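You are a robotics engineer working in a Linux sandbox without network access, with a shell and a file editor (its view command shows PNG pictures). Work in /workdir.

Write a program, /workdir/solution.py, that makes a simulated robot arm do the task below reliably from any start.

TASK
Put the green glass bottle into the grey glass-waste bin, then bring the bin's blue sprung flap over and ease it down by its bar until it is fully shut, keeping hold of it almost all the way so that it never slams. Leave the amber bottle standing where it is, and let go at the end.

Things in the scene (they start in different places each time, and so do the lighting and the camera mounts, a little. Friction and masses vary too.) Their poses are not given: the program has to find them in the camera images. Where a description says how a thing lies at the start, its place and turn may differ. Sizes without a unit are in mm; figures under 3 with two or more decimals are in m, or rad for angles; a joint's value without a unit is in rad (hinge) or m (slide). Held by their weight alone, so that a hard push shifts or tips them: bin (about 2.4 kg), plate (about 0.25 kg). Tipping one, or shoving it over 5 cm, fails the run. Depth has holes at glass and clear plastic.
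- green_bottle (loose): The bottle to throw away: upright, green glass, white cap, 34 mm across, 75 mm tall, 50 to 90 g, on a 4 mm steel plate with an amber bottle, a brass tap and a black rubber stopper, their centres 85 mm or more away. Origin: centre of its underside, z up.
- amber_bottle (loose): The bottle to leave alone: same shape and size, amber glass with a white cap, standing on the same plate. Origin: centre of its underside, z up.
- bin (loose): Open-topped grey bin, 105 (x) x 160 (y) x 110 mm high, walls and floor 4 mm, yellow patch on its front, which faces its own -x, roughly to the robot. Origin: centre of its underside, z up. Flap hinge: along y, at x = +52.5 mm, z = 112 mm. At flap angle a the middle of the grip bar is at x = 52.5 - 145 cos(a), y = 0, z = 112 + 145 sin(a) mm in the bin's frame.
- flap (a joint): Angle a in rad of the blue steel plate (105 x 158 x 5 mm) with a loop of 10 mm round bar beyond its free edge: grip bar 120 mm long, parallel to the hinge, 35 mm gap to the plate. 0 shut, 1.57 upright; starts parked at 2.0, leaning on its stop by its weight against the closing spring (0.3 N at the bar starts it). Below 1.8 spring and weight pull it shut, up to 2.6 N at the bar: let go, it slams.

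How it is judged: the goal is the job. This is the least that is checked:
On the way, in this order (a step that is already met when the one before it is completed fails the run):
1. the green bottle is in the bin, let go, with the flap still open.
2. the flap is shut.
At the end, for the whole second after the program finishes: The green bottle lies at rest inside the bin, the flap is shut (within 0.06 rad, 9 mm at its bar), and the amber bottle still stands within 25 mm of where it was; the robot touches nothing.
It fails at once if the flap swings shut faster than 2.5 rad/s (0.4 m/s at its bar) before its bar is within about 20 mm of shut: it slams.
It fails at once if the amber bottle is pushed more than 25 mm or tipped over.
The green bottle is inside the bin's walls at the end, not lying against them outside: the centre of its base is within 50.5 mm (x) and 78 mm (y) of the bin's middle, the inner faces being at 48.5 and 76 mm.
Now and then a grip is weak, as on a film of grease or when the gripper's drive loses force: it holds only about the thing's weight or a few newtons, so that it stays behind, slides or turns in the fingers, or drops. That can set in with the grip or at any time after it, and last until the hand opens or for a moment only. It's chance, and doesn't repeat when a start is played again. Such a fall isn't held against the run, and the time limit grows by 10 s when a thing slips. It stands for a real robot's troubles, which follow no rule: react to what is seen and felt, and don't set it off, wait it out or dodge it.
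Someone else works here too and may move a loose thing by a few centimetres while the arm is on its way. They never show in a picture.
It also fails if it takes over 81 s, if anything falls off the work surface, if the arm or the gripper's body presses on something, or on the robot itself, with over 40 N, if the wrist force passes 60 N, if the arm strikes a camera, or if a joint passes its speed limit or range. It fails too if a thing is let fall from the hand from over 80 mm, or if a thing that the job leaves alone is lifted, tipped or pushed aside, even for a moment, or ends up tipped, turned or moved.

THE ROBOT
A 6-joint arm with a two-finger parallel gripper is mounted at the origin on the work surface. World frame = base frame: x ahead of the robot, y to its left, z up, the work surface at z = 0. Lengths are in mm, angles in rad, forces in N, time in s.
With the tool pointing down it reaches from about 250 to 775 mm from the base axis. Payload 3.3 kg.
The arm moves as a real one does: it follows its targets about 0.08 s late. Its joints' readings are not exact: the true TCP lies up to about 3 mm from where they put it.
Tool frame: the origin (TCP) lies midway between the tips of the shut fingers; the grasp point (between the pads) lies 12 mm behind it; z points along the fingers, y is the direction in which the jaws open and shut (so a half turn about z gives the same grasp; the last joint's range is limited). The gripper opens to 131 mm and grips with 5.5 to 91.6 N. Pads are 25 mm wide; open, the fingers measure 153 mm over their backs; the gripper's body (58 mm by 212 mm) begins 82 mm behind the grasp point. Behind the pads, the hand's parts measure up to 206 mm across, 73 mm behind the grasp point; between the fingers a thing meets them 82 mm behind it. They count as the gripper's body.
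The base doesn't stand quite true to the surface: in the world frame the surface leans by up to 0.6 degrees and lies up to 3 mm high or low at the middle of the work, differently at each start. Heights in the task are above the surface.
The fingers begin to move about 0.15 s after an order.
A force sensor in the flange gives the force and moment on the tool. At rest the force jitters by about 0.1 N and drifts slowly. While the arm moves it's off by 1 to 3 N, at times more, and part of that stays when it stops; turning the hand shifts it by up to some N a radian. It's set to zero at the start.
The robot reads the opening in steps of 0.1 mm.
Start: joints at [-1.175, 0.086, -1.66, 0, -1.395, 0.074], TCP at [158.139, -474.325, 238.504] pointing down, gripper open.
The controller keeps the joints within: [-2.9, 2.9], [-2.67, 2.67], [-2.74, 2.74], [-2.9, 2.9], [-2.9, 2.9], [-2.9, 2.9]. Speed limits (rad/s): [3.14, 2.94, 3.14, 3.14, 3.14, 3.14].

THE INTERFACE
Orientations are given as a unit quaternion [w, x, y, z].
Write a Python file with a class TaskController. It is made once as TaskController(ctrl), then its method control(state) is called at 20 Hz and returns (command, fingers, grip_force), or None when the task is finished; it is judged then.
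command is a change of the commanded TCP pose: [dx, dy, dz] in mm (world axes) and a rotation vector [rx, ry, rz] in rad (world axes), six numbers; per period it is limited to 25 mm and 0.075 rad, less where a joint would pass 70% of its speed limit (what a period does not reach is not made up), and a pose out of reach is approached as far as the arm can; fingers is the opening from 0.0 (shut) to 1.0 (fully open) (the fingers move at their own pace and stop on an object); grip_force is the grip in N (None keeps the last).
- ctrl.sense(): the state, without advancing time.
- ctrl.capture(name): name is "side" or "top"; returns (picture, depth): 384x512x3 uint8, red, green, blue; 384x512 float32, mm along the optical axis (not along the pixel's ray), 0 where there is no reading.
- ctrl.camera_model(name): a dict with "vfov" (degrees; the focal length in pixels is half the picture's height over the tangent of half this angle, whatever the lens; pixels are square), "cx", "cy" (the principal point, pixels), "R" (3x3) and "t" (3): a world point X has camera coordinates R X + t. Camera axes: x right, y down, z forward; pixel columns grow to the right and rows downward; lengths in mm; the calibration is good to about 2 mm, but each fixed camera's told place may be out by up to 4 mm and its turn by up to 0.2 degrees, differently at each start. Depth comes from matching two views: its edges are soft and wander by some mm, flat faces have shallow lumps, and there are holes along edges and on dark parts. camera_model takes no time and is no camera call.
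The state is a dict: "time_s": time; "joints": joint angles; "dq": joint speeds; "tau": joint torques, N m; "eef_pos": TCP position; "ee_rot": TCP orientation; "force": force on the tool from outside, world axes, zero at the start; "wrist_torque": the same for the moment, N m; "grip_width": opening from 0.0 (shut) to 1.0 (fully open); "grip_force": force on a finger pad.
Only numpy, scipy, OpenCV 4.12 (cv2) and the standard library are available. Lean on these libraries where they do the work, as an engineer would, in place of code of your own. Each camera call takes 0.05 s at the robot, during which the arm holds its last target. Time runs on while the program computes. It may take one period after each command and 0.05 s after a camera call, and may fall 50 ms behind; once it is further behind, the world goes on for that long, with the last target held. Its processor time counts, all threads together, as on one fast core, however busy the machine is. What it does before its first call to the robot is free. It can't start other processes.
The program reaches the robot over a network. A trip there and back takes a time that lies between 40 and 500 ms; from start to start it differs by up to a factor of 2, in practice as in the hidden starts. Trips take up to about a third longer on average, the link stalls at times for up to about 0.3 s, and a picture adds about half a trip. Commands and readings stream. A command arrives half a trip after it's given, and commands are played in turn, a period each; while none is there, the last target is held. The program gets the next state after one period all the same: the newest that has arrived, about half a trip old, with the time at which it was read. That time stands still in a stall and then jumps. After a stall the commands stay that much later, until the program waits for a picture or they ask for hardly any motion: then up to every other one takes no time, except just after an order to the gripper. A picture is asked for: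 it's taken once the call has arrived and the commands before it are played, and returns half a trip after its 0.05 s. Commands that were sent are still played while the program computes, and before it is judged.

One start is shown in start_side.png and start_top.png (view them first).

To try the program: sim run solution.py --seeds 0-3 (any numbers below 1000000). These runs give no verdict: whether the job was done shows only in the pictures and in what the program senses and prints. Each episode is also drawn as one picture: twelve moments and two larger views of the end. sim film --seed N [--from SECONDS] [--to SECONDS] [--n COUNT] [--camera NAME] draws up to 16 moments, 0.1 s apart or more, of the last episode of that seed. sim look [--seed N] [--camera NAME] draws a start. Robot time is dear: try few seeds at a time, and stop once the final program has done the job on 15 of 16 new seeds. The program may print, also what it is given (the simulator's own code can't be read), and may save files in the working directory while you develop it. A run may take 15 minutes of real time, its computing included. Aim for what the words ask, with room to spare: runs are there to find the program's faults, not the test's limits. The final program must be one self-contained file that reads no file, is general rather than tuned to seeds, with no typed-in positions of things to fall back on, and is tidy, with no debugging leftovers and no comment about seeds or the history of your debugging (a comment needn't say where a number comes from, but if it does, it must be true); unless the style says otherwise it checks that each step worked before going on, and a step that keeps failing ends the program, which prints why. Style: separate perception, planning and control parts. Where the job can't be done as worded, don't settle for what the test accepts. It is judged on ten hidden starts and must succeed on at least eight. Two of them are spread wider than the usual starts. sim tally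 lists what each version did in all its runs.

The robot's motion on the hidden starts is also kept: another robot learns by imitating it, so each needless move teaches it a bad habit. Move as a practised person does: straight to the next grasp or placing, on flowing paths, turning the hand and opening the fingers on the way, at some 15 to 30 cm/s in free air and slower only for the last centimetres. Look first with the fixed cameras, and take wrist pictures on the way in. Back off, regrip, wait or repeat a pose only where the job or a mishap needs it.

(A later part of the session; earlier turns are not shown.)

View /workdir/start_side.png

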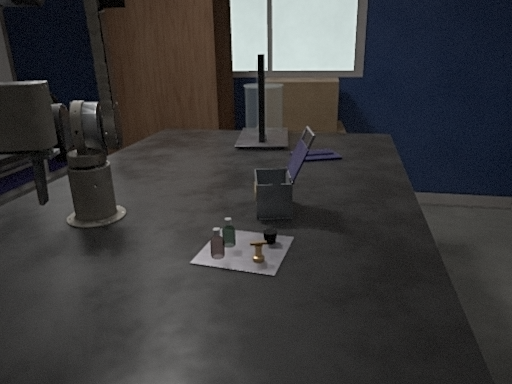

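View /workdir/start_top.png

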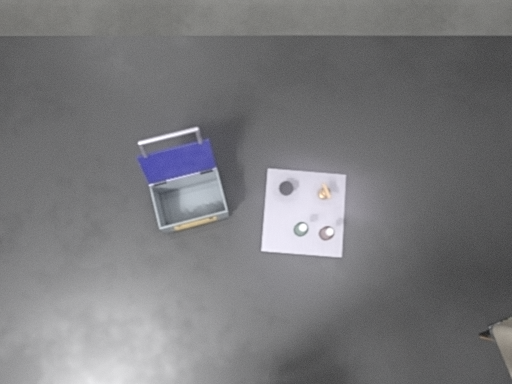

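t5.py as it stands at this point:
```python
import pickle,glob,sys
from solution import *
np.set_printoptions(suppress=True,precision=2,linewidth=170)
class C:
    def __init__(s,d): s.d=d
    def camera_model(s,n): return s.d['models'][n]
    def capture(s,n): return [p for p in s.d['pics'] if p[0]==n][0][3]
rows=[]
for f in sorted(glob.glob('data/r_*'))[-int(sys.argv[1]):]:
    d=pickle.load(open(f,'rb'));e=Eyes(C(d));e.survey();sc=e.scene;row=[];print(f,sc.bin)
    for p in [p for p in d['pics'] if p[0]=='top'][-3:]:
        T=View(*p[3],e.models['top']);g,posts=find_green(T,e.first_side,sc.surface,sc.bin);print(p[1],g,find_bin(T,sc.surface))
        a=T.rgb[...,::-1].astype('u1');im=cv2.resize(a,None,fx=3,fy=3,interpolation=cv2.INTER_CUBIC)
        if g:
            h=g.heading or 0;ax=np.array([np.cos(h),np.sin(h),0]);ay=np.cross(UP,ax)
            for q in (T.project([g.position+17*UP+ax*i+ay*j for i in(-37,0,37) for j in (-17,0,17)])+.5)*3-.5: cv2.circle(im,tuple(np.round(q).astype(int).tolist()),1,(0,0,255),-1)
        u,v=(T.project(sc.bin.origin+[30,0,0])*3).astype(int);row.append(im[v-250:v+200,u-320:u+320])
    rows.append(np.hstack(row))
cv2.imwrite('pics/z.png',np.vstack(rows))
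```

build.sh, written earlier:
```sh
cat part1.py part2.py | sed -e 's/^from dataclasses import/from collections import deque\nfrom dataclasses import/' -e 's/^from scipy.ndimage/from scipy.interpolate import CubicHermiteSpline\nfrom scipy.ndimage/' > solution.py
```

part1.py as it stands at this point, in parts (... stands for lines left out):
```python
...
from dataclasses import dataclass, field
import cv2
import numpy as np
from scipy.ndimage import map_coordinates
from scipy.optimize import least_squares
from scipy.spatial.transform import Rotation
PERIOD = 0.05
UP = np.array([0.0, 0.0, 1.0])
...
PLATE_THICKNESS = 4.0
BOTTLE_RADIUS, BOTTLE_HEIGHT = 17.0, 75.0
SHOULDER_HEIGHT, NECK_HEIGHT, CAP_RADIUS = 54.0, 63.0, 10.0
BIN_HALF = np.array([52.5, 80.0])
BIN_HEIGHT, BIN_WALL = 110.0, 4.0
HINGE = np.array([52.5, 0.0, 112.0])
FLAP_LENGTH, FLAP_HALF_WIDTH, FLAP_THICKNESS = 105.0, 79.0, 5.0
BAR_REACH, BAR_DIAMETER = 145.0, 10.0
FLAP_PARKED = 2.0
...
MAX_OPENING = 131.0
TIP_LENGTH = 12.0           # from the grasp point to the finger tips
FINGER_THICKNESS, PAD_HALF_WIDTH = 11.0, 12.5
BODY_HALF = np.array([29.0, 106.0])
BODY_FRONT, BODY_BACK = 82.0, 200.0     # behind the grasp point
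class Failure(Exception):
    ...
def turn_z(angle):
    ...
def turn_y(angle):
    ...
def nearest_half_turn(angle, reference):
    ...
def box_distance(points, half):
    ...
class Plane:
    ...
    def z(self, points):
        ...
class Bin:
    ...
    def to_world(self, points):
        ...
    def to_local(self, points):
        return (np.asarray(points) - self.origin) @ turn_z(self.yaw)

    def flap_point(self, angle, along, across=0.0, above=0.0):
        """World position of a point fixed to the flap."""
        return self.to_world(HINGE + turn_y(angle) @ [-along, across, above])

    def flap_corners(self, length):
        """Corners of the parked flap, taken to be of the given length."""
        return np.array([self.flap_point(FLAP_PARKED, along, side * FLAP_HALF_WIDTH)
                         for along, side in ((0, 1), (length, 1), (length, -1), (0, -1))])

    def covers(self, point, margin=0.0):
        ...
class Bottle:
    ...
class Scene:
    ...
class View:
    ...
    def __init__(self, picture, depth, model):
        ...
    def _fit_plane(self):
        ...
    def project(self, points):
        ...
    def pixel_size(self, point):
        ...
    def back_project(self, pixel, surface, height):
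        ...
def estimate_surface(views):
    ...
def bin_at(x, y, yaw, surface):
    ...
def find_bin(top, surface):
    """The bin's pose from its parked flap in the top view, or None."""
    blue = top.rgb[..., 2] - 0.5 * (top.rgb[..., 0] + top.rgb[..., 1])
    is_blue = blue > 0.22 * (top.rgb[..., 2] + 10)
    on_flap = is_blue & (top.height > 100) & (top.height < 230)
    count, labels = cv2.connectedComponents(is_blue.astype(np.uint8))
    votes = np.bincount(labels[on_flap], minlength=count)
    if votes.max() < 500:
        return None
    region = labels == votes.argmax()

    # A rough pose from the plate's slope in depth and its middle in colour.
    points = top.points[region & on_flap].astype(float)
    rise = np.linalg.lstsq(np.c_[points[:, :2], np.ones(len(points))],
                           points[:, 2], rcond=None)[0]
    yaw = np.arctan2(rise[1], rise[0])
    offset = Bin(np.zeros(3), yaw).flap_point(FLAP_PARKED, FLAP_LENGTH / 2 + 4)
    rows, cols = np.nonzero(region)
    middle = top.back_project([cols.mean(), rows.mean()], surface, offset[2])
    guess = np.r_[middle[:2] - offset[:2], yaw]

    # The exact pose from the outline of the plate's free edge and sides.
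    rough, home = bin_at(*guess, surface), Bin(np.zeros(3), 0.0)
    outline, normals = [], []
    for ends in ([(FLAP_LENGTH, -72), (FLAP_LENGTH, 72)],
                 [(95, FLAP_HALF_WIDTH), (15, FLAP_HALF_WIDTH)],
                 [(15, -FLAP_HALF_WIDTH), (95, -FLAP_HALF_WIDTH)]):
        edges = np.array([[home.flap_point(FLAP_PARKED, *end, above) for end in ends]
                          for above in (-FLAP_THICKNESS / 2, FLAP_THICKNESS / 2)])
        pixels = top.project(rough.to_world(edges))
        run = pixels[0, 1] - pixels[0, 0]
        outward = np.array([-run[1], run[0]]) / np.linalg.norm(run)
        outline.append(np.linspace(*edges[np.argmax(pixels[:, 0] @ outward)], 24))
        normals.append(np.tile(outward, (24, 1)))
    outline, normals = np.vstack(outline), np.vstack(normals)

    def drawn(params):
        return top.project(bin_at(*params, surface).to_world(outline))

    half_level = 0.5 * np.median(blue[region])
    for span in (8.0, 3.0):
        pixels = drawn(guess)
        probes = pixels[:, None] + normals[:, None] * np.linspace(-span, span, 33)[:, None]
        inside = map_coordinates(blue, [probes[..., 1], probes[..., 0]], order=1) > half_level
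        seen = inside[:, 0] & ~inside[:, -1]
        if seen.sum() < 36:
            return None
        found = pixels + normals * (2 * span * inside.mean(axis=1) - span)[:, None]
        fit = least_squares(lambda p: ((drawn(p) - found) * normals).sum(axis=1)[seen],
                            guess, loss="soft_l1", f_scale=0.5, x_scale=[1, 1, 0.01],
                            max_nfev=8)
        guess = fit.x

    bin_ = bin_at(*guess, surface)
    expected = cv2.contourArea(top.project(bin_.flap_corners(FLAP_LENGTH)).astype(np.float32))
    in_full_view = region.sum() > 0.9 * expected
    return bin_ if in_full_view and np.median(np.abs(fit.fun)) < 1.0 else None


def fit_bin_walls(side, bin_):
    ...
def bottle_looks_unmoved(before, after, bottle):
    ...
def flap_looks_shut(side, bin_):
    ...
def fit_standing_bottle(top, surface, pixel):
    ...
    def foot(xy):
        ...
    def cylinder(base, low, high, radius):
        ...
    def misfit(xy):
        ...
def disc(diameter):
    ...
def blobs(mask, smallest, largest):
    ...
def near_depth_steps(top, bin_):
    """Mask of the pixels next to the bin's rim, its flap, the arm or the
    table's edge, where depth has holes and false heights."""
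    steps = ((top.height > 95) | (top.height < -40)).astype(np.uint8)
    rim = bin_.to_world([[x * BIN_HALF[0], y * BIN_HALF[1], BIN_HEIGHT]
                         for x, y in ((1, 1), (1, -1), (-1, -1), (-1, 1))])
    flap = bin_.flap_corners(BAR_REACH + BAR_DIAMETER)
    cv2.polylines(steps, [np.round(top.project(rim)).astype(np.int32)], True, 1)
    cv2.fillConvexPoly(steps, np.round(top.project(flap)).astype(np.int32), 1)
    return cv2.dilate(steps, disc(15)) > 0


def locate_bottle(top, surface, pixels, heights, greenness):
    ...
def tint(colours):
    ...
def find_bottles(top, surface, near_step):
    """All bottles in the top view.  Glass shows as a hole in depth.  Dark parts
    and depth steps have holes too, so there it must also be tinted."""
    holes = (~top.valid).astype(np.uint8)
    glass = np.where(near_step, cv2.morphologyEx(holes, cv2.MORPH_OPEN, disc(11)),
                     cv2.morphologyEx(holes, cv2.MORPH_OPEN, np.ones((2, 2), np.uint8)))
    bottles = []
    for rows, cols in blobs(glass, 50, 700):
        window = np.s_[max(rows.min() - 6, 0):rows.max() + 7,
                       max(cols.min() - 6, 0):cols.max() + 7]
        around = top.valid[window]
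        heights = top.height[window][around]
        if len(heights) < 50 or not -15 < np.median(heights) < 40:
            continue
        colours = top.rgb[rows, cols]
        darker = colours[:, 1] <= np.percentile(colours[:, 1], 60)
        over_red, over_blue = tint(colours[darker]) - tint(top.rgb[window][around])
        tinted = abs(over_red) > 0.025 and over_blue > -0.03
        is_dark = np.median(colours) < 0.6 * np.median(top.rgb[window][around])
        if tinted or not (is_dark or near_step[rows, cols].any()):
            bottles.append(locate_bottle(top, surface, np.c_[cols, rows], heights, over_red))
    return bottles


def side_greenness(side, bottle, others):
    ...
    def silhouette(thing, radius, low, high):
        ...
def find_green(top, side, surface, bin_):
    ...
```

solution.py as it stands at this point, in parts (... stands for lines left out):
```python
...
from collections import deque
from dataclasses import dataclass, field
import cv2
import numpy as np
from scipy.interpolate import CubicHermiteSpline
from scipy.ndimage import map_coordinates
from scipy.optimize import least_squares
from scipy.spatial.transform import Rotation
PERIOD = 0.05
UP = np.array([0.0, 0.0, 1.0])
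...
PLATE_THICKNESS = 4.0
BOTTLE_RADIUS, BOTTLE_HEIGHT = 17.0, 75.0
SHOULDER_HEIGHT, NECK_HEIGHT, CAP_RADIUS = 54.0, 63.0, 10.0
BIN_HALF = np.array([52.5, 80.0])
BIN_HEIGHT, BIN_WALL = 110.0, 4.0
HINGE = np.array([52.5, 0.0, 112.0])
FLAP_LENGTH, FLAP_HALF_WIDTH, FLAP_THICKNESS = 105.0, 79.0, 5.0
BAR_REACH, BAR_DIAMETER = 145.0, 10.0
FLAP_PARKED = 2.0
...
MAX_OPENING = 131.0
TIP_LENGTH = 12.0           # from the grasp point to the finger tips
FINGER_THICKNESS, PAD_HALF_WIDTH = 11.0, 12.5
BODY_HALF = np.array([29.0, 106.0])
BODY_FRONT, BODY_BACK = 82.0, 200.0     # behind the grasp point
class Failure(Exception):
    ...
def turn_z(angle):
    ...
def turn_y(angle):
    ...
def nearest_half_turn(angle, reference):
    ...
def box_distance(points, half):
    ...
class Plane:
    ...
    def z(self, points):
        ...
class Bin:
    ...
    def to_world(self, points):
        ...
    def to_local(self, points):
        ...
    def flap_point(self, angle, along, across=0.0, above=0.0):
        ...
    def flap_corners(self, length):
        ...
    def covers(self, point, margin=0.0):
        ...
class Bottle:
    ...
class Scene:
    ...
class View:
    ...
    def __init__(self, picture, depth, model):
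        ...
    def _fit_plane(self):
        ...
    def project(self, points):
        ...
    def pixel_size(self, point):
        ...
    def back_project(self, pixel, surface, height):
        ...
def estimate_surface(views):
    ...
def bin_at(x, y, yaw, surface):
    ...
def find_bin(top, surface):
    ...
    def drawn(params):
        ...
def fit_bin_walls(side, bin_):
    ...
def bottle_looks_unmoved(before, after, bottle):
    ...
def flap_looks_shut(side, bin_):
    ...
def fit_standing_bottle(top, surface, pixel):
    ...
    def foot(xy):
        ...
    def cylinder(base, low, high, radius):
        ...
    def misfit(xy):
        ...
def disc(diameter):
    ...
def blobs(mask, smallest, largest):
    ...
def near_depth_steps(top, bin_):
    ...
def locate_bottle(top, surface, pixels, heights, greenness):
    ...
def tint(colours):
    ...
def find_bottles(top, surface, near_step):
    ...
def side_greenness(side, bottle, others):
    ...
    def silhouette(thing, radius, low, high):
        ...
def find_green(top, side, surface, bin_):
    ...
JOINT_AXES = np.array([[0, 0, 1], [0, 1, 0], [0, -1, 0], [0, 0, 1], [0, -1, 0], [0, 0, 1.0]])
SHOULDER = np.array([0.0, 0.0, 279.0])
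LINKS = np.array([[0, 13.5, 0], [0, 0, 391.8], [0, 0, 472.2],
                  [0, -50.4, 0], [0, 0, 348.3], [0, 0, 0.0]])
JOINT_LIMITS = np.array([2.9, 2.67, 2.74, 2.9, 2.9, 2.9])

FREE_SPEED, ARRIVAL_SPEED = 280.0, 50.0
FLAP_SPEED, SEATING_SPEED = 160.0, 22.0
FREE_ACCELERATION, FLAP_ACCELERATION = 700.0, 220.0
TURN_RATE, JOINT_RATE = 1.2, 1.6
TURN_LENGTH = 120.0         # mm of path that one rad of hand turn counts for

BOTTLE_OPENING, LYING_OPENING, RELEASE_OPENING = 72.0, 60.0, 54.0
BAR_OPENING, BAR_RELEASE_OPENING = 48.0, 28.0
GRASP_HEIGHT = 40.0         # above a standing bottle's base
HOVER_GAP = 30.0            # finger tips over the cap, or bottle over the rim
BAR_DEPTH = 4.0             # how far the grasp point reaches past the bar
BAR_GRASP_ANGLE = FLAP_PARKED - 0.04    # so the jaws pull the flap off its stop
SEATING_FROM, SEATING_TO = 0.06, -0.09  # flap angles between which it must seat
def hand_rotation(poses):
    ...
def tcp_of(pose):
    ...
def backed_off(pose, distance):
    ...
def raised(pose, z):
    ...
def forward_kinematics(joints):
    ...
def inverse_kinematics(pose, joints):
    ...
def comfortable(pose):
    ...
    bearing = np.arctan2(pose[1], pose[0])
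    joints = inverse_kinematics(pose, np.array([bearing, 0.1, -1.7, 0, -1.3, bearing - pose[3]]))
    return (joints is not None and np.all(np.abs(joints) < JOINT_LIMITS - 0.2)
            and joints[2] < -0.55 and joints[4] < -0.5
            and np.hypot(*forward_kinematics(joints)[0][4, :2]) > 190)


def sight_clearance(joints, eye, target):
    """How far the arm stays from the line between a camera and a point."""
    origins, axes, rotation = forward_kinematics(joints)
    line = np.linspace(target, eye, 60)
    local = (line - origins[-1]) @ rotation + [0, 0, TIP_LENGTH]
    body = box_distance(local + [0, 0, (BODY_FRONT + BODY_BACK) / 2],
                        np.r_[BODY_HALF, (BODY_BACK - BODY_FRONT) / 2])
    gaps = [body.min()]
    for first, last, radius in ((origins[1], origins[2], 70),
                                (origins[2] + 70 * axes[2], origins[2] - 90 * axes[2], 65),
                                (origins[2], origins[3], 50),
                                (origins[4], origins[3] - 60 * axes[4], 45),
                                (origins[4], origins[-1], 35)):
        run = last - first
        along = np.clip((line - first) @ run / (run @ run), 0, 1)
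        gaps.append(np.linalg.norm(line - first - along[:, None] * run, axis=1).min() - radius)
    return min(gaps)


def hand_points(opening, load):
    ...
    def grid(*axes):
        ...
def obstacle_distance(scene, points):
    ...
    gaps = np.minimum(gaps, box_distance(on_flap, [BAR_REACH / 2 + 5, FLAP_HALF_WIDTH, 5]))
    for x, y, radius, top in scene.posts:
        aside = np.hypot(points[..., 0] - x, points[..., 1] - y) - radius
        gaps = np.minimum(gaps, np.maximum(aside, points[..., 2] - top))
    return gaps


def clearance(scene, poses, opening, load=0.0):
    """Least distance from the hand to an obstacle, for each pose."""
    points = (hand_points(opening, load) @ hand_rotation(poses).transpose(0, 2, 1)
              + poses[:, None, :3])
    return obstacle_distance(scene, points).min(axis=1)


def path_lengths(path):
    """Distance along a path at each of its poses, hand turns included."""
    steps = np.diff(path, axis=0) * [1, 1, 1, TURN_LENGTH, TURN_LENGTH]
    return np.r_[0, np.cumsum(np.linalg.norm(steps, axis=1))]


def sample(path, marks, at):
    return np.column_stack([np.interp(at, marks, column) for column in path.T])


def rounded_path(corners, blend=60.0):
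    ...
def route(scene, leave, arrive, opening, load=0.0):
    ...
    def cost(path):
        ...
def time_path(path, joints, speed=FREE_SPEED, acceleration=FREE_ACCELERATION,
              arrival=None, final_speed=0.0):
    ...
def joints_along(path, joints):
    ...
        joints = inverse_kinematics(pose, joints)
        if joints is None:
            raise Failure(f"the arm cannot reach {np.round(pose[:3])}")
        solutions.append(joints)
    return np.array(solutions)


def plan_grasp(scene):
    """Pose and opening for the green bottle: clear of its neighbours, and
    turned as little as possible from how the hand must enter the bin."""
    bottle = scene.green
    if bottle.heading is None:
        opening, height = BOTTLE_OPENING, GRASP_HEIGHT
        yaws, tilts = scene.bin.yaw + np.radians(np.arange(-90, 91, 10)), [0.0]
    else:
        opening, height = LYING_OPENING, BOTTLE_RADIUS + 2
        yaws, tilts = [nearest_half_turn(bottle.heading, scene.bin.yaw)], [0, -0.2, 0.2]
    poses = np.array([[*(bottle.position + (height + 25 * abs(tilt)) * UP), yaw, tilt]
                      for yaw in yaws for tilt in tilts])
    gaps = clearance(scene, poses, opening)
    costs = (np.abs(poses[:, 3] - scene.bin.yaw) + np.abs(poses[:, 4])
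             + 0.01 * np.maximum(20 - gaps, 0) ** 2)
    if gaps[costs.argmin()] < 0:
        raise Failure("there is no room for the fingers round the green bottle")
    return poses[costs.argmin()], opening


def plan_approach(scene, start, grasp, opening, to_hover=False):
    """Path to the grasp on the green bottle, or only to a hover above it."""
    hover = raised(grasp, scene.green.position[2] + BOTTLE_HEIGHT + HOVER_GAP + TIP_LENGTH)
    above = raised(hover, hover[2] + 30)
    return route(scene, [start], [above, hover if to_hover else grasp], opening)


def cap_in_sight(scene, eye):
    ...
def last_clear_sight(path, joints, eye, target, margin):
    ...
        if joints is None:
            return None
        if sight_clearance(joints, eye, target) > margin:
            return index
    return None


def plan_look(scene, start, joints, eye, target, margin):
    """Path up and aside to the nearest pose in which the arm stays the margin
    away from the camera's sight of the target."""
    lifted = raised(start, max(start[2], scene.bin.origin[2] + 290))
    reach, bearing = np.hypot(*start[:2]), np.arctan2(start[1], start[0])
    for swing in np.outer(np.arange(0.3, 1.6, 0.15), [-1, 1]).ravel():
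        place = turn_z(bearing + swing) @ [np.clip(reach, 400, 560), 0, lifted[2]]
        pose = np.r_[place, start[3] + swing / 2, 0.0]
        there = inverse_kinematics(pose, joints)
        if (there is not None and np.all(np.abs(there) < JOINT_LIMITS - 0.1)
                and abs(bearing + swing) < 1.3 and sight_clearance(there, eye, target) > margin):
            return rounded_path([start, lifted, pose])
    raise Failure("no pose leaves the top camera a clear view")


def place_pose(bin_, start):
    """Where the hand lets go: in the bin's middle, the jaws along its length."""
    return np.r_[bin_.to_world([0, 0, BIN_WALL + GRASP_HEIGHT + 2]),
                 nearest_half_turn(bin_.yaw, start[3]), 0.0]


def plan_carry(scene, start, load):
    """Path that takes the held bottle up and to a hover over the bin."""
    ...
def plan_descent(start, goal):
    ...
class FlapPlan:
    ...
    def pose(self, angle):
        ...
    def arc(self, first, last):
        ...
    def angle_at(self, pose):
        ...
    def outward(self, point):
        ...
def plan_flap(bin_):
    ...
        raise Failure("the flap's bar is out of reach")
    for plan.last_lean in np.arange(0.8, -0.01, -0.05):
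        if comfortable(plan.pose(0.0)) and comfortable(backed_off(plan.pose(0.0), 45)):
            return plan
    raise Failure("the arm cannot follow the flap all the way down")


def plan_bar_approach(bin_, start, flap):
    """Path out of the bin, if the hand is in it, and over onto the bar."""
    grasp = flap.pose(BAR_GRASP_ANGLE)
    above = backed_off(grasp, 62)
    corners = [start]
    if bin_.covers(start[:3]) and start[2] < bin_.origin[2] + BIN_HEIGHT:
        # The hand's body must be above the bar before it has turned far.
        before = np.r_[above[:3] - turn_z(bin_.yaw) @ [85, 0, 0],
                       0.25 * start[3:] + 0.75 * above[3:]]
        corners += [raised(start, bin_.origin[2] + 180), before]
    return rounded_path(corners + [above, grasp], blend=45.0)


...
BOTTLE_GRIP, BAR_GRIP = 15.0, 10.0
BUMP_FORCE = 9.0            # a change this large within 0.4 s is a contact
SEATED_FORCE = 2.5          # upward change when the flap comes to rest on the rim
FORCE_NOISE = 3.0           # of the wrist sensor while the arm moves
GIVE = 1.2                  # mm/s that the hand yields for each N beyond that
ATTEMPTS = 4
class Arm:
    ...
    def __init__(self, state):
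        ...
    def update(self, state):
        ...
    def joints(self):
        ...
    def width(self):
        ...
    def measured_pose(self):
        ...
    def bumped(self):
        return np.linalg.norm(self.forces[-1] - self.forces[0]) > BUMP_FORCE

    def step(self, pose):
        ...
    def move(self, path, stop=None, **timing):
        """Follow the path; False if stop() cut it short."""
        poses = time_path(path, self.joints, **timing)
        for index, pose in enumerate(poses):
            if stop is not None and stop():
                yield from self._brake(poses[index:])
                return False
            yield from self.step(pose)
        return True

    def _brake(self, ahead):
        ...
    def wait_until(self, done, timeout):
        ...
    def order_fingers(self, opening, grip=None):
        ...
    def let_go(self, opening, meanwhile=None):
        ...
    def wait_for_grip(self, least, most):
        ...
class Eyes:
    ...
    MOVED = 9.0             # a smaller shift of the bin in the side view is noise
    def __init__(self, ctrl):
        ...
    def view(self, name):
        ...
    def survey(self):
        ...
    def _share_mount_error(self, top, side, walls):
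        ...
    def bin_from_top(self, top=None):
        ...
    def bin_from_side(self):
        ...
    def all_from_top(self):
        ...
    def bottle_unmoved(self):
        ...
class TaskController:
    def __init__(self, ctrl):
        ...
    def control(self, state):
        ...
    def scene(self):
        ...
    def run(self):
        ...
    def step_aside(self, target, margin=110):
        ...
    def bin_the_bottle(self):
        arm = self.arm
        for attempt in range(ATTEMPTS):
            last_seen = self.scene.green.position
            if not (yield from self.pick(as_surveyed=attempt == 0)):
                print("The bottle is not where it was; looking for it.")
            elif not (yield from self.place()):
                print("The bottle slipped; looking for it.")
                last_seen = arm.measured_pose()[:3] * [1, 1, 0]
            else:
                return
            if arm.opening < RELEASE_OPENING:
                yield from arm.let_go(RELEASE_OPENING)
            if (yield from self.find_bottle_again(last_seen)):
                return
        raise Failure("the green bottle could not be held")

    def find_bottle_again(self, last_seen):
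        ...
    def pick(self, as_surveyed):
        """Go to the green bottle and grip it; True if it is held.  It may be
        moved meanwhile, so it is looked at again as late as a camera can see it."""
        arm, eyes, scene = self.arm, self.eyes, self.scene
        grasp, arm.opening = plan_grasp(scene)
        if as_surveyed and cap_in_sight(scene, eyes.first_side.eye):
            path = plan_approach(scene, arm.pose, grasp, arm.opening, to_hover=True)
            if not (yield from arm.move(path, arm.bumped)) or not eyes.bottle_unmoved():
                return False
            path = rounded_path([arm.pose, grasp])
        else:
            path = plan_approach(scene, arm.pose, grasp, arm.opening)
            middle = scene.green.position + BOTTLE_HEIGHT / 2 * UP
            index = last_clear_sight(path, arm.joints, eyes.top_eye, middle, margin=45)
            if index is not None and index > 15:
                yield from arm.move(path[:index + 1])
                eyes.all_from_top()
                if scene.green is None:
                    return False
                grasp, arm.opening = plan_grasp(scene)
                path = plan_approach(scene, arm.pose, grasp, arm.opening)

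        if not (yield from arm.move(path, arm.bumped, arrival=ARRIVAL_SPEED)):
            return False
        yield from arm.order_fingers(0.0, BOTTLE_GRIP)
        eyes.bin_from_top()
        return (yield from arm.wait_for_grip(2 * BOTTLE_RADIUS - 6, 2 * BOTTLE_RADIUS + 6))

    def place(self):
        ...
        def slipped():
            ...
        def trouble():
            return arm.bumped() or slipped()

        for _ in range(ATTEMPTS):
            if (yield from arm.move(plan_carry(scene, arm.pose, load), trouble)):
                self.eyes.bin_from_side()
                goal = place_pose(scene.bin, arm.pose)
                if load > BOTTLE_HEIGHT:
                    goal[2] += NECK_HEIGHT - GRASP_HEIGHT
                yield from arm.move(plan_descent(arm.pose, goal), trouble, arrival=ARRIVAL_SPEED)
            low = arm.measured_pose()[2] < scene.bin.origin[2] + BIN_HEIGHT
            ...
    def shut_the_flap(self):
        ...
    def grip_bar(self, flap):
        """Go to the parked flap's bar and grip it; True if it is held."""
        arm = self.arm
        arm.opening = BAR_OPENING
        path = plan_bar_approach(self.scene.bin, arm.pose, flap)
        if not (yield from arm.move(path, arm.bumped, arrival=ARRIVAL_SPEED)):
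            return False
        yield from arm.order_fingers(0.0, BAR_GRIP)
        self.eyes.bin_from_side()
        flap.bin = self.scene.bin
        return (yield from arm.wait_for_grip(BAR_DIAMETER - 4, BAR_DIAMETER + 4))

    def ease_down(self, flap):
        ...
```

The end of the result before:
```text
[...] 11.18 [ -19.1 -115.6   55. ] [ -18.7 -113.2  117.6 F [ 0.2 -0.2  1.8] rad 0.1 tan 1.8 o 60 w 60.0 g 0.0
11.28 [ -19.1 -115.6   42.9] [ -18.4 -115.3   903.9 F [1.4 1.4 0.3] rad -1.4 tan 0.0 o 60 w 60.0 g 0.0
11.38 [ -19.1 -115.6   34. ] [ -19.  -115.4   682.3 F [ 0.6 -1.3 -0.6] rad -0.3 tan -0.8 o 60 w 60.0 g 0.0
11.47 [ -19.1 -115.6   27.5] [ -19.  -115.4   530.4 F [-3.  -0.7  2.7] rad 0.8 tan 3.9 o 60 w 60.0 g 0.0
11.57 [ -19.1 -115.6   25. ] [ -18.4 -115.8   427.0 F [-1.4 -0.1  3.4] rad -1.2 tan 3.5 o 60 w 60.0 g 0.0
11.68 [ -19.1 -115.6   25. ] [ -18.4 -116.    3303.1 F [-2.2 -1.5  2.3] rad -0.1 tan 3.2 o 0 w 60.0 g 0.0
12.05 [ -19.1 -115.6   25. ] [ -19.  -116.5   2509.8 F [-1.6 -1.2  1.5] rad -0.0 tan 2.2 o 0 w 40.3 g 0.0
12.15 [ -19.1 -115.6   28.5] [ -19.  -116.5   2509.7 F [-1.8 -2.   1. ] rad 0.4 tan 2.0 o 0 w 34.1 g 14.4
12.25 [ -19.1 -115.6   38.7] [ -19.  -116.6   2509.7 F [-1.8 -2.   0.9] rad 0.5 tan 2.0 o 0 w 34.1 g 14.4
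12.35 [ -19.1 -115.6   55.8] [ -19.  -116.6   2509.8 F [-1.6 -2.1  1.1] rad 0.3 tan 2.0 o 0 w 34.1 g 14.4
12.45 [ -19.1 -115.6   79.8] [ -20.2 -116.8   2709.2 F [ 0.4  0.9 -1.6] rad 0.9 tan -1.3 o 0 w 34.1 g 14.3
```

```bash
cd /workdir; python3 - <<'E'
def between(a,b,new):
    global s
    i=s.index(a);j=s.index(b,i) if b else len(s)
    s=s[:i]+new+s[j:]
s=open('part1.py').read()
s=s.replace('''    half_level = 0.5 * np.median(blue[region])
''','''    least_blue = 0.25 * np.median(blue[region])
''').replace('''        inside = map_coordinates(blue, [probes[..., 1], probes[..., 0]], order=1) > half_level
''','''        profiles = map_coordinates(blue, [probes[..., 1], probes[..., 0]], order=1)
        half_level = 0.5 * profiles[:, :4].mean(axis=1, keepdims=True)  # follows shadows
        inside = profiles > np.maximum(half_level, least_blue)
''').replace("for span in (8.0, 3.0):","for span in (9.0, 4.0, 4.0):").replace("np.linspace(-span, span, 33)","np.linspace(-span, span, 41)")
s=s.replace('''        if len(heights) < 50 or not -15 < np.median(heights) < 40:
            continue
''','''        reach = np.hypot(*top.back_project([cols.mean(), rows.mean()], surface, 0)[:2])
        if reach > 850 or len(heights) < 50 or not -15 < np.median(heights) < 40:
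            continue
''')
s=s.replace('''    def flap_corners(self, length):''','''    def rim_corners(self):
        return self.to_world([[x * BIN_HALF[0], y * BIN_HALF[1], BIN_HEIGHT]
                              for x, y in ((1, 1), (1, -1), (-1, -1), (-1, 1))])

    def flap_corners(self, length):''')
between("    rim = bin_.to_world([[x","    cv2.polylines","    rim, flap = bin_.rim_corners(), bin_.flap_corners(BAR_REACH + BAR_DIAMETER)\n")
open('part1.py','w').write(s)

s=open('part2.py').read()
s=s.replace('''    local = (line - origins[-1]) @ rotation + [0, 0, TIP_LENGTH]
    body = box_distance(local + [0, 0, (BODY_FRONT + BODY_BACK) / 2],
                        np.r_[BODY_HALF, (BODY_BACK - BODY_FRONT) / 2])
    gaps = [body.min()]
''','''    gaps = [body_distance((line - origins[-1]) @ rotation + [0, 0, TIP_LENGTH]).min()]
''').replace('''def sight_clearance(''','''def body_distance(points):
    """Distance to the gripper's body from points given about the grasp point
    in the tool frame."""
    return box_distance(points + [0, 0, (BODY_FRONT + BODY_BACK) / 2],
                        np.r_[BODY_HALF, (BODY_BACK - BODY_FRONT) / 2])


def sight_clearance(''')
between("def clearance(","def path_lengths",'''def clearance(scene, poses, opening, load=0.0):
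    """Least distance from the hand to an obstacle, for each pose.  Thin edges
    could pass between the hand's points, so they are tested against its body."""
    rotations, places = hand_rotation(poses), poses[:, None, :3]
    points = hand_points(opening, load) @ rotations.transpose(0, 2, 1) + places
    corners = np.array([scene.bin.rim_corners(), scene.bin.flap_corners(BAR_REACH)])
    edges = np.linspace(corners, np.roll(corners, 1, axis=1), 10).reshape(-1, 3)
    return np.minimum(obstacle_distance(scene, points).min(axis=1),
                      body_distance((edges - places) @ rotations).min(axis=1))


''')
between("def plan_grasp","def plan_approach",'''def plan_grasp(scene):
    """Pose and opening for the green bottle, clear of its neighbours.  A
    standing one is taken as the hand must enter the bin, a lying one square to
    its axis and from straight above, both as nearly as there is room for."""
    bottle = scene.green
    if bottle.heading is None:
        opening, height, best_yaw, wanted_gap = BOTTLE_OPENING, GRASP_HEIGHT, scene.bin.yaw, 20
        changes = [(turn, 0.0) for turn in np.radians(np.arange(-90, 91, 10))]
    else:
        opening, height, wanted_gap = LYING_OPENING, BOTTLE_RADIUS + 2, 15
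        best_yaw = nearest_half_turn(bottle.heading, scene.bin.yaw)
        changes = [(turn, tilt) for turn in np.linspace(-0.45, 0.45, 7)
                   for tilt in np.linspace(-0.36, 0.36, 7)]
    poses = np.array([backed_off(np.r_[bottle.position + height * UP, best_yaw + turn, tilt],
                                 18 * abs(tilt)) for turn, tilt in changes])
    gaps = clearance(scene, poses, opening)
    costs = np.abs(changes).sum(axis=1) + 0.01 * np.maximum(wanted_gap - gaps, 0) ** 2
    if gaps[costs.argmin()] < 0:
        raise Failure("there is no room for the hand round the green bottle")
    return poses[costs.argmin()], opening


''')
s=s.replace("= 72.0, 60.0, 54.0","= 72.0, 54.0, 54.0")
between("def plan_look","def place_pose",'''def plan_look(scene, start, joints, eye, target, margin):
    """Path up and aside to the nearest free pose in which the arm stays the
    margin away from the camera's sight of the target."""
    lifted = raised(start, max(start[2], scene.bin.origin[2] + 180))
    reach, bearing = np.hypot(*start[:2]), np.arctan2(start[1], start[0])
    for swing in np.outer(np.arange(0.2, 1.6, 0.1), [-1, 1]).ravel():
        place = turn_z(bearing + swing) @ [np.clip(reach, 400, 600), 0, lifted[2]]
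        pose = np.r_[place, start[3] + swing / 2, 0.0]
        if abs(bearing + swing) > 1.3 or clearance(scene, pose[None], MAX_OPENING)[0] < 40:
            continue
        there = inverse_kinematics(pose, joints)
        if (there is not None and np.all(np.abs(there) < JOINT_LIMITS - 0.1)
                and sight_clearance(there, eye, target) > margin):
            return route(scene, [start, lifted], [pose], BOTTLE_OPENING)
    raise Failure("no pose leaves the top camera a clear view")


''')
between("def plan_bar_approach","# ======",'''def plan_bar_approach(scene, start, flap):
    """Path out of the bin, if the hand is in it, and over onto the bar."""
    bin_, grasp = scene.bin, flap.pose(BAR_GRASP_ANGLE)
    above = backed_off(grasp, 62)
    if not bin_.covers(start[:3]):
        return route(scene, [start], [above, grasp], BAR_OPENING)
    # The hand's body must be above the bar before it has turned far.
    risen = raised(start, max(start[2], bin_.origin[2] + 180))
    before = np.r_[above[:3] - turn_z(bin_.yaw) @ [85, 0, 0], 0.25 * start[3:] + 0.75 * above[3:]]
    return rounded_path([start, risen, before, above, grasp], blend=45.0)


''')
s=s.replace("plan_bar_approach(self.scene.bin,","plan_bar_approach(self.scene,")
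s=s.replace('''        return np.linalg.norm(self.forces[-1] - self.forces[0]) > BUMP_FORCE
''','''        """True if the force has just risen as in a contact."""
        before, now = self.forces[0], self.forces[-1]
        return (np.linalg.norm(now - before) > BUMP_FORCE
                and np.linalg.norm(now) > np.linalg.norm(before))
''').replace('''        poses = time_path(path, self.joints, **timing)
''','''        poses = time_path(path, self.joints, **timing)
        self.forces = deque([self.forces[-1]], self.forces.maxlen)
''')
s=s.replace('''            if arm.opening < RELEASE_OPENING:
                yield from arm.let_go(RELEASE_OPENING)
''','''            if arm.opening == 0 and arm.width > CAP_RADIUS:
                yield from arm.let_go(BOTTLE_OPENING)
            arm.opening = max(arm.opening, LYING_OPENING)
''').replace("index > 15","index > 30")
open('part2.py','w').write(s)
E
sh build.sh; python3 t5.py 3 | sed 's/np.float..//g;s/array//g'; cat > t6.py <<'E'
from solution import *
rng=np.random.default_rng(0);P=Plane(np.zeros(2),0,np.zeros(2));b=Bin(np.array([520,0,0.]),0.);R=[]
while len(R)<400:
    h=rng.uniform(0,np.pi);p=np.array([rng.uniform(-70,70),rng.uniform(97,190),0])
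    ends=p+np.outer([-30,0,30],[np.cos(h),np.sin(h),0])
    if box_distance(ends[:,:2],BIN_HALF).min()<15: continue
    sc=Scene(P,b,Bottle(b.to_world(p),1,h))
    try: g,o=plan_grasp(sc);R.append((p[1]-80,clearance(sc,g[None],o)[0]))
    except Failure: R.append((p[1]-80,-9))
R=np.array(R)
for a in (15,30,45,60,80): m=(R[:,0]>a)&(R[:,0]<a+20);print(a,(R[m,1]>0).mean().round(2),(R[m,1]>6).mean().round(2))
E
python3 t6.py
```

```text
data/r_1799218739445.pkl Bin(origin=([501.4 ,  89.85,   1.64]), yaw=(-0.21672541071645404))
7.9417 Bottle(position=([453.66, -25.71,   4.17]), greenness=(0.24449854), heading=(2.0467471310846745)) Bin(origin=([501.03,  89.55,   1.64]), yaw=(-0.21593837767782992))
9.1667 Bottle(position=([453.09, -26.1 ,   4.18]), greenness=(0.2391463), heading=(2.028095461611529)) Bin(origin=([501.6 ,  89.65,   1.63]), yaw=(-0.21922493057321385))
11.0917 None Bin(origin=([501.89,  89.81,   1.63]), yaw=(-0.21594742845354328))
data/r_1799218765026.pkl Bin(origin=([ 447.1 , -102.08,    1.47]), yaw=(-0.153131898906854))
9.1917 Bottle(position=([491.08,  35.05,   3.26]), greenness=(0.26804978), heading=(1.7595323490583044)) Bin(origin=([ 447.17, -102.27,    1.46]), yaw=(-0.1514592084491737))
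10.175 Bottle(position=([488.54,  34.27,   3.24]), greenness=(0.270092), heading=(1.7536874898477985)) None
12.4583 None Bin(origin=([ 447.18, -102.06,    1.46]), yaw=(-0.1525183661856122))
data/r_1799218782094.pkl Bin(origin=([601.17, 121.21,  -0.62]), yaw=(-0.24100947188152605))
8.475 Bottle(position=([572.3 ,   7.43,   0.42]), greenness=(0.16007109), heading=(1.5970558200843694)) Bin(origin=([601.41, 121.62,  -0.61]), yaw=(-0.24619017343495297))
9.45 Bottle(position=([572.36,   6.59,   0.41]), greenness=(0.15381154), heading=(1.6204271766846117)) Bin(origin=([601.44, 121.48,  -0.61]), yaw=(-0.24547420121417113))
11.675 None Bin(origin=([604.91, 118.05,  -0.63]), yaw=(-0.11539178334576025))
15 0.66 0.05
30 0.85 0.57
45 0.98 0.97
60 1.0 0.99
80 1.0 1.0
```

```bash
cd /workdir; sed -i 's/low = arm.measured_pose()\[2\] < scene.bin.origin\[2\] + BIN_HEIGHT$/low = arm.pose[2] < scene.bin.origin[2] + BIN_HEIGHT - 20/' part2.py; sh build.sh
(cat dev.py; sed 's/COND/d>100/' inj.py) > drop1.py
(cat dev.py; sed 's/COND/a.pose[2]>52/' inj.py) > drop2.py
(cat dev.py; sed 's/COND/np.linalg.norm((a.pose[:3]-s.scene.bin.origin)[:2])<25/' inj.py) > drop3.py
(cat dev.py; cat <<'E'
_D=TaskController
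class TaskController(_D):
    k=0
    def pick(s,as_surveyed):
        if as_surveyed: s.eyes.bottle_unmoved=lambda: False
        return super().pick(as_surveyed)
    def grip_bar(s,flap):
        s.k+=1
        if s.k==1: flap.bin=Bin(flap.bin.origin+turn_z(flap.bin.yaw)@[50,0,0],flap.bin.yaw)
        return super().grip_bar(flap)
E
) > drop4.py
f(){ sim run $1 --seeds $2 | sed 's/array//g;s/np.float64//g'; }; f drop1.py 4,15; f drop2.py 16; f drop3.py 17; f drop4.py 18
```

```text
seed 4: ran (22.61 s)
  peaks (forces smoothed over 0.04 s; joint_speed as a share of its limit): {'wrist_N': 12.06, 'joint_speed': 0.42}
  printed:
    t=0.00 ['top', 'side'] hand [ 158.1 -474.1  250.1] bin [501.4  89.8   1.6] -0.217 green (([ 543.1, -228. ,    5.8]), None) w 131.0
    t=2.54 ['side'] hand [ 543.1 -228.   122.8] bin [501.4  89.8   1.6] -0.217 green (([ 543.1, -228. ,    5.8]), None) w 72.0
    t=3.62 ['top'] hand [ 543.1 -228.    45.8] bin [501.2  89.7   1.6] -0.216 green (([ 543.1, -228. ,    5.8]), None) w 72.0
    INJECT 5.0917 [ 499.6 -126.   181.6   -0.8    0. ]
    The bottle slipped; looking for it.
    t=7.14 ['top'] hand [413.2 268.7 181.6] bin [501.   89.6   1.6] -0.216 green (([451.2, -25.1,   4.2]), (2.0875225702421742)) w 54.0
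    t=8.32 ['top'] hand [429.4 135.4 167.9] bin [501.1  89.5   1.6] -0.216 green (([452. , -24.2,   4.2]), (2.08996551839277)) w 54.0
    t=10.19 ['top'] hand [449.7 -24.7  29.2] bin [501.3  89.7   1.6] -0.217 green (([452. , -24.2,   4.2]), (2.08996551839277)) w 54.0
    t=12.32 ['side'] hand [501.3  89.7 166.7] bin [501.3  89.7   1.6] -0.217 green (([452. , -24.2,   4.2]), (2.08996551839277)) w 36.9
    t=13.58 ['side'] hand [501.3  89.7  47.6] bin [501.3  89.7   1.6] -0.217 green (([452. , -24.2,   4.2]), (2.08996551839277)) w 36.9
    t=16.46 ['side'] hand [606.3  66.6 243.8] bin [501.3  89.7   1.6] -0.217 green (([452. , -24.2,   4.2]), (2.08996551839277)) w 47.9
    Done: the green bottle is in the bin and the flap is shut.
    t=21.03 ['side'] hand [390.7 114.1 142.7] bin [501.3  89.7   1.6] -0.217 green (([452. , -24.2,   4.2]), (2.08996551839277)) w 28.1
seed 15: ran (23.06 s)
  peaks (forces smoothed over 0.04 s; joint_speed as a share of its limit): {'wrist_N': 13.06, 'joint_speed': 0.42}
  printed:
    t=0.00 ['top', 'side'] hand [ 158.1 -474.1  250.1] bin [601.2 121.2  -0.6] -0.241 green (([ 628.4, -288.4,    0.3]), None) w 131.0
    t=2.83 ['side'] hand [ 628.4 -288.4  117.3] bin [601.2 121.2  -0.6] -0.241 green (([ 628.4, -288.4,    0.3]), None) w 72.0
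    t=3.95 ['top'] hand [ 628.4 -288.4   40.3] bin [601.3 121.7  -0.6] -0.248 green (([ 628.4, -288.4,    0.3]), None) w 72.0
    INJECT 5.425 [ 598.6 -188.2  179.4   -0.2    0. ]
    The bottle slipped; looking for it.
    t=7.47 ['top'] hand [536.3 212.8 179.4] bin [601.4 121.8  -0.6] -0.248 green (([473.8,  27.7,   0.3]), (-2.4800233864086407)) w 54.0
    t=8.60 ['top'] hand [500.4 106.5 161. ] bin [601.5 121.1  -0.6] -0.243 green (([461.5,  42.2,   0.3]), (-2.4743625554360142)) w 54.0
    t=10.22 ['top'] hand [461.5  42.2  19.3] bin [601.3 121.5  -0.6] -0.246 green (([461.5,  42.2,   0.3]), (-2.4743625554360142)) w 54.0
    t=12.24 ['side'] hand [601.3 121.5 158.4] bin [601.3 121.5  -0.6] -0.246 green (([461.5,  42.2,   0.3]), (-2.4743625554360142)) w 33.3
    t=13.57 ['side'] hand [601.3 121.5  45.4] bin [601.3 121.5  -0.6] -0.246 green (([461.5,  42.2,   0.3]), (-2.4743625554360142)) w 33.3
    t=16.49 ['side'] hand [705.6  95.3 241.5] bin [601.3 121.5  -0.6] -0.246 green (([461.5,  42.2,   0.3]), (-2.4743625554360142)) w 47.9
    Done: the green bottle is in the bin and the flap is shut.
    t=21.41 ['side'] hand [484.3 150.9 131.3] bin [601.3 121.5  -0.6] -0.246 green (([461.5,  42.2,   0.3]), (-2.4743625554360142)) w 28.1
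seed 4 drawn, picture: /workdir/pics/film_34_4.png
seed 15 drawn, picture: /workdir/pics/film_34_15.png
2 run
seed 16: ran (22.17 s)
  peaks (forces smoothed over 0.04 s; joint_speed as a share of its limit): {'wrist_N': 14.44, 'joint_speed': 0.39}; upsets: ['bin was moved 20 mm at 2.1 s']
  printed:
    t=0.00 ['top', 'side'] hand [ 158.1 -474.1  250.1] bin [ 569.1 -171.9    2. ] -0.075 green (([578.8, 182. ,   4. ]), None) w 131.0
    t=3.62 ['side'] hand [578.8 182.  121. ] bin [ 569.1 -171.9    2. ] -0.075 green (([578.8, 182. ,   4. ]), None) w 72.0
    t=4.64 ['top'] hand [578.8 182.   44. ] bin [ 588.4 -176.5    2. ] -0.067 green (([578.8, 182. ,   4. ]), None) w 72.0
    INJECT 5.2167 [578.8 182.   57.8  -0.1   0. ]
    The bottle slipped; looking for it.
    t=7.27 ['top'] hand [478.5 357.3 182. ] bin [ 588.4 -176.5    2. ] -0.067 green (([573.3, 175.7,   4. ]), None) w 54.0
    t=9.16 ['top'] hand [573.3 175.7  44. ] bin [ 588.4 -176.4    2. ] -0.068 green (([573.3, 175.7,   4. ]), None) w 72.0
    t=11.74 ['side'] hand [ 588.4 -176.4  182. ] bin [ 588.4 -176.4    2. ] -0.068 green (([573.3, 175.7,   4. ]), None) w 33.3
    t=13.03 ['side'] hand [ 588.4 -176.4   48. ] bin [ 588.4 -176.4    2. ] -0.068 green (([573.3, 175.7,   4. ]), None) w 33.3
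    t=15.86 ['side'] hand [ 695.7 -183.7  244.2] bin [ 588.4 -176.4    2. ] -0.068 green (([573.3, 175.7,   4. ]), None) w 47.9
    Done: the green bottle is in the bin and the flap is shut.
    t=20.64 ['side'] hand [ 477.8 -168.8  140.9] bin [ 588.4 -176.4    2. ] -0.068 green (([573.3, 175.7,   4. ]), None) w 27.9
seed 16 drawn, picture: /workdir/pics/film_35_16.png
1 run
seed 17: ran (16.52 s)
  peaks (forces smoothed over 0.04 s; joint_speed as a share of its limit): {'wrist_N': 12.41, 'joint_speed': 0.5}
  printed:
    t=0.00 ['top', 'side'] hand [ 158.1 -474.1  250.1] bin [497.8 222.3   1.7] -0.071 green (([459.6, -84.7,   3.2]), None) w 131.0
    t=2.73 ['side'] hand [459.6 -84.7 120.2] bin [497.8 222.3   1.7] -0.071 green (([459.6, -84.7,   3.2]), None) w 72.0
    t=3.82 ['top'] hand [459.6 -84.7  43.2] bin [497.8 222.2   1.7] -0.070 green (([459.6, -84.7,   3.2]), None) w 72.0
    INJECT 5.9667 [495.2 201.3 181.7  -0.1   0. ]
    t=6.27 ['side'] hand [497.8 222.2 181.7] bin [497.8 222.2   1.7] -0.070 green (([459.6, -84.7,   3.2]), None) w 34.1
    The bottle slipped; looking for it.
    t=7.96 ['top'] hand [372.  398.5 181.7] bin [497.8 222.3   1.7] -0.071 green (([506.7, 241.2,   3.8]), (1.1075103909986035)) w 54.0
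    t=10.21 ['side'] hand [605.  214.6 243.8] bin [497.8 222.3   1.7] -0.071 green (([506.7, 241.2,   3.8]), (1.1075103909986035)) w 47.9
    Done: the green bottle is in the bin and the flap is shut.
    t=14.90 ['side'] hand [378.5 230.8 137.8] bin [497.8 222.3   1.7] -0.071 green (([506.7, 241.2,   3.8]), (1.1075103909986035)) w 28.1
seed 17 drawn, picture: /workdir/pics/film_36_17.png
1 run
seed 18: ran (25.36 s)
  peaks (forces smoothed over 0.04 s; joint_speed as a share of its limit): {'wrist_N': 11.07, 'joint_speed': 0.44}; upsets: ['bin was moved 35 mm at 9.1 s']
  printed:
    t=0.00 ['top', 'side'] hand [ 158.1 -474.1  250.1] bin [ 565.1 -136.1    1.5] -0.212 green (([567.9, 161.6,   6.9]), None) w 131.0
    The bottle is not where it was; looking for it.
    t=5.03 ['top'] hand [460.2 370.  181.5] bin [ 564.8 -135.7    1.5] -0.213 green (([568.1, 161.4,   6.9]), None) w 72.0
    t=7.25 ['top'] hand [568.1 161.4  46.9] bin [ 564.8 -135.8    1.5] -0.212 green (([568.1, 161.4,   6.9]), None) w 72.0
    t=9.60 ['side'] hand [ 564.8 -135.8  181.5] bin [ 593.9 -120.4    1.8] -0.212 green (([568.1, 161.4,   6.9]), None) w 33.3
    t=11.05 ['side'] hand [ 593.9 -120.4   47.8] bin [ 593.9 -120.4    1.8] -0.212 green (([568.1, 161.4,   6.9]), None) w 33.3
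    t=13.90 ['side'] hand [ 747.9 -153.5  244. ] bin [ 593.9 -120.4    1.8] -0.212 green (([568.1, 161.4,   6.9]), None) w 47.9
    The flap is not shut; looking for it again.
    t=15.30 ['side'] hand [ 747.9 -153.5  289. ] bin [ 593.9 -120.4    1.8] -0.212 green (([568.1, 161.4,   6.9]), None) w 28.1
    t=17.03 ['top'] hand [588.3 117.8 289. ] bin [ 595.3 -119.3    1.8] -0.212 green (([568.1, 161.4,   6.9]), None) w 28.1
    t=19.02 ['side'] hand [ 700.4 -141.9  244. ] bin [ 595.3 -119.3    1.8] -0.212 green (([568.1, 161.4,   6.9]), None) w 47.9
    Done: the green bottle is in the bin and the flap is shut.
    t=23.82 ['side'] hand [488.3 -96.2 140.9] bin [ 595.3 -119.3    1.8] -0.212 green (([568.1, 161.4,   6.9]), None) w 27.9
seed 18 drawn, picture: /workdir/pics/film_37_18.png
1 run
```

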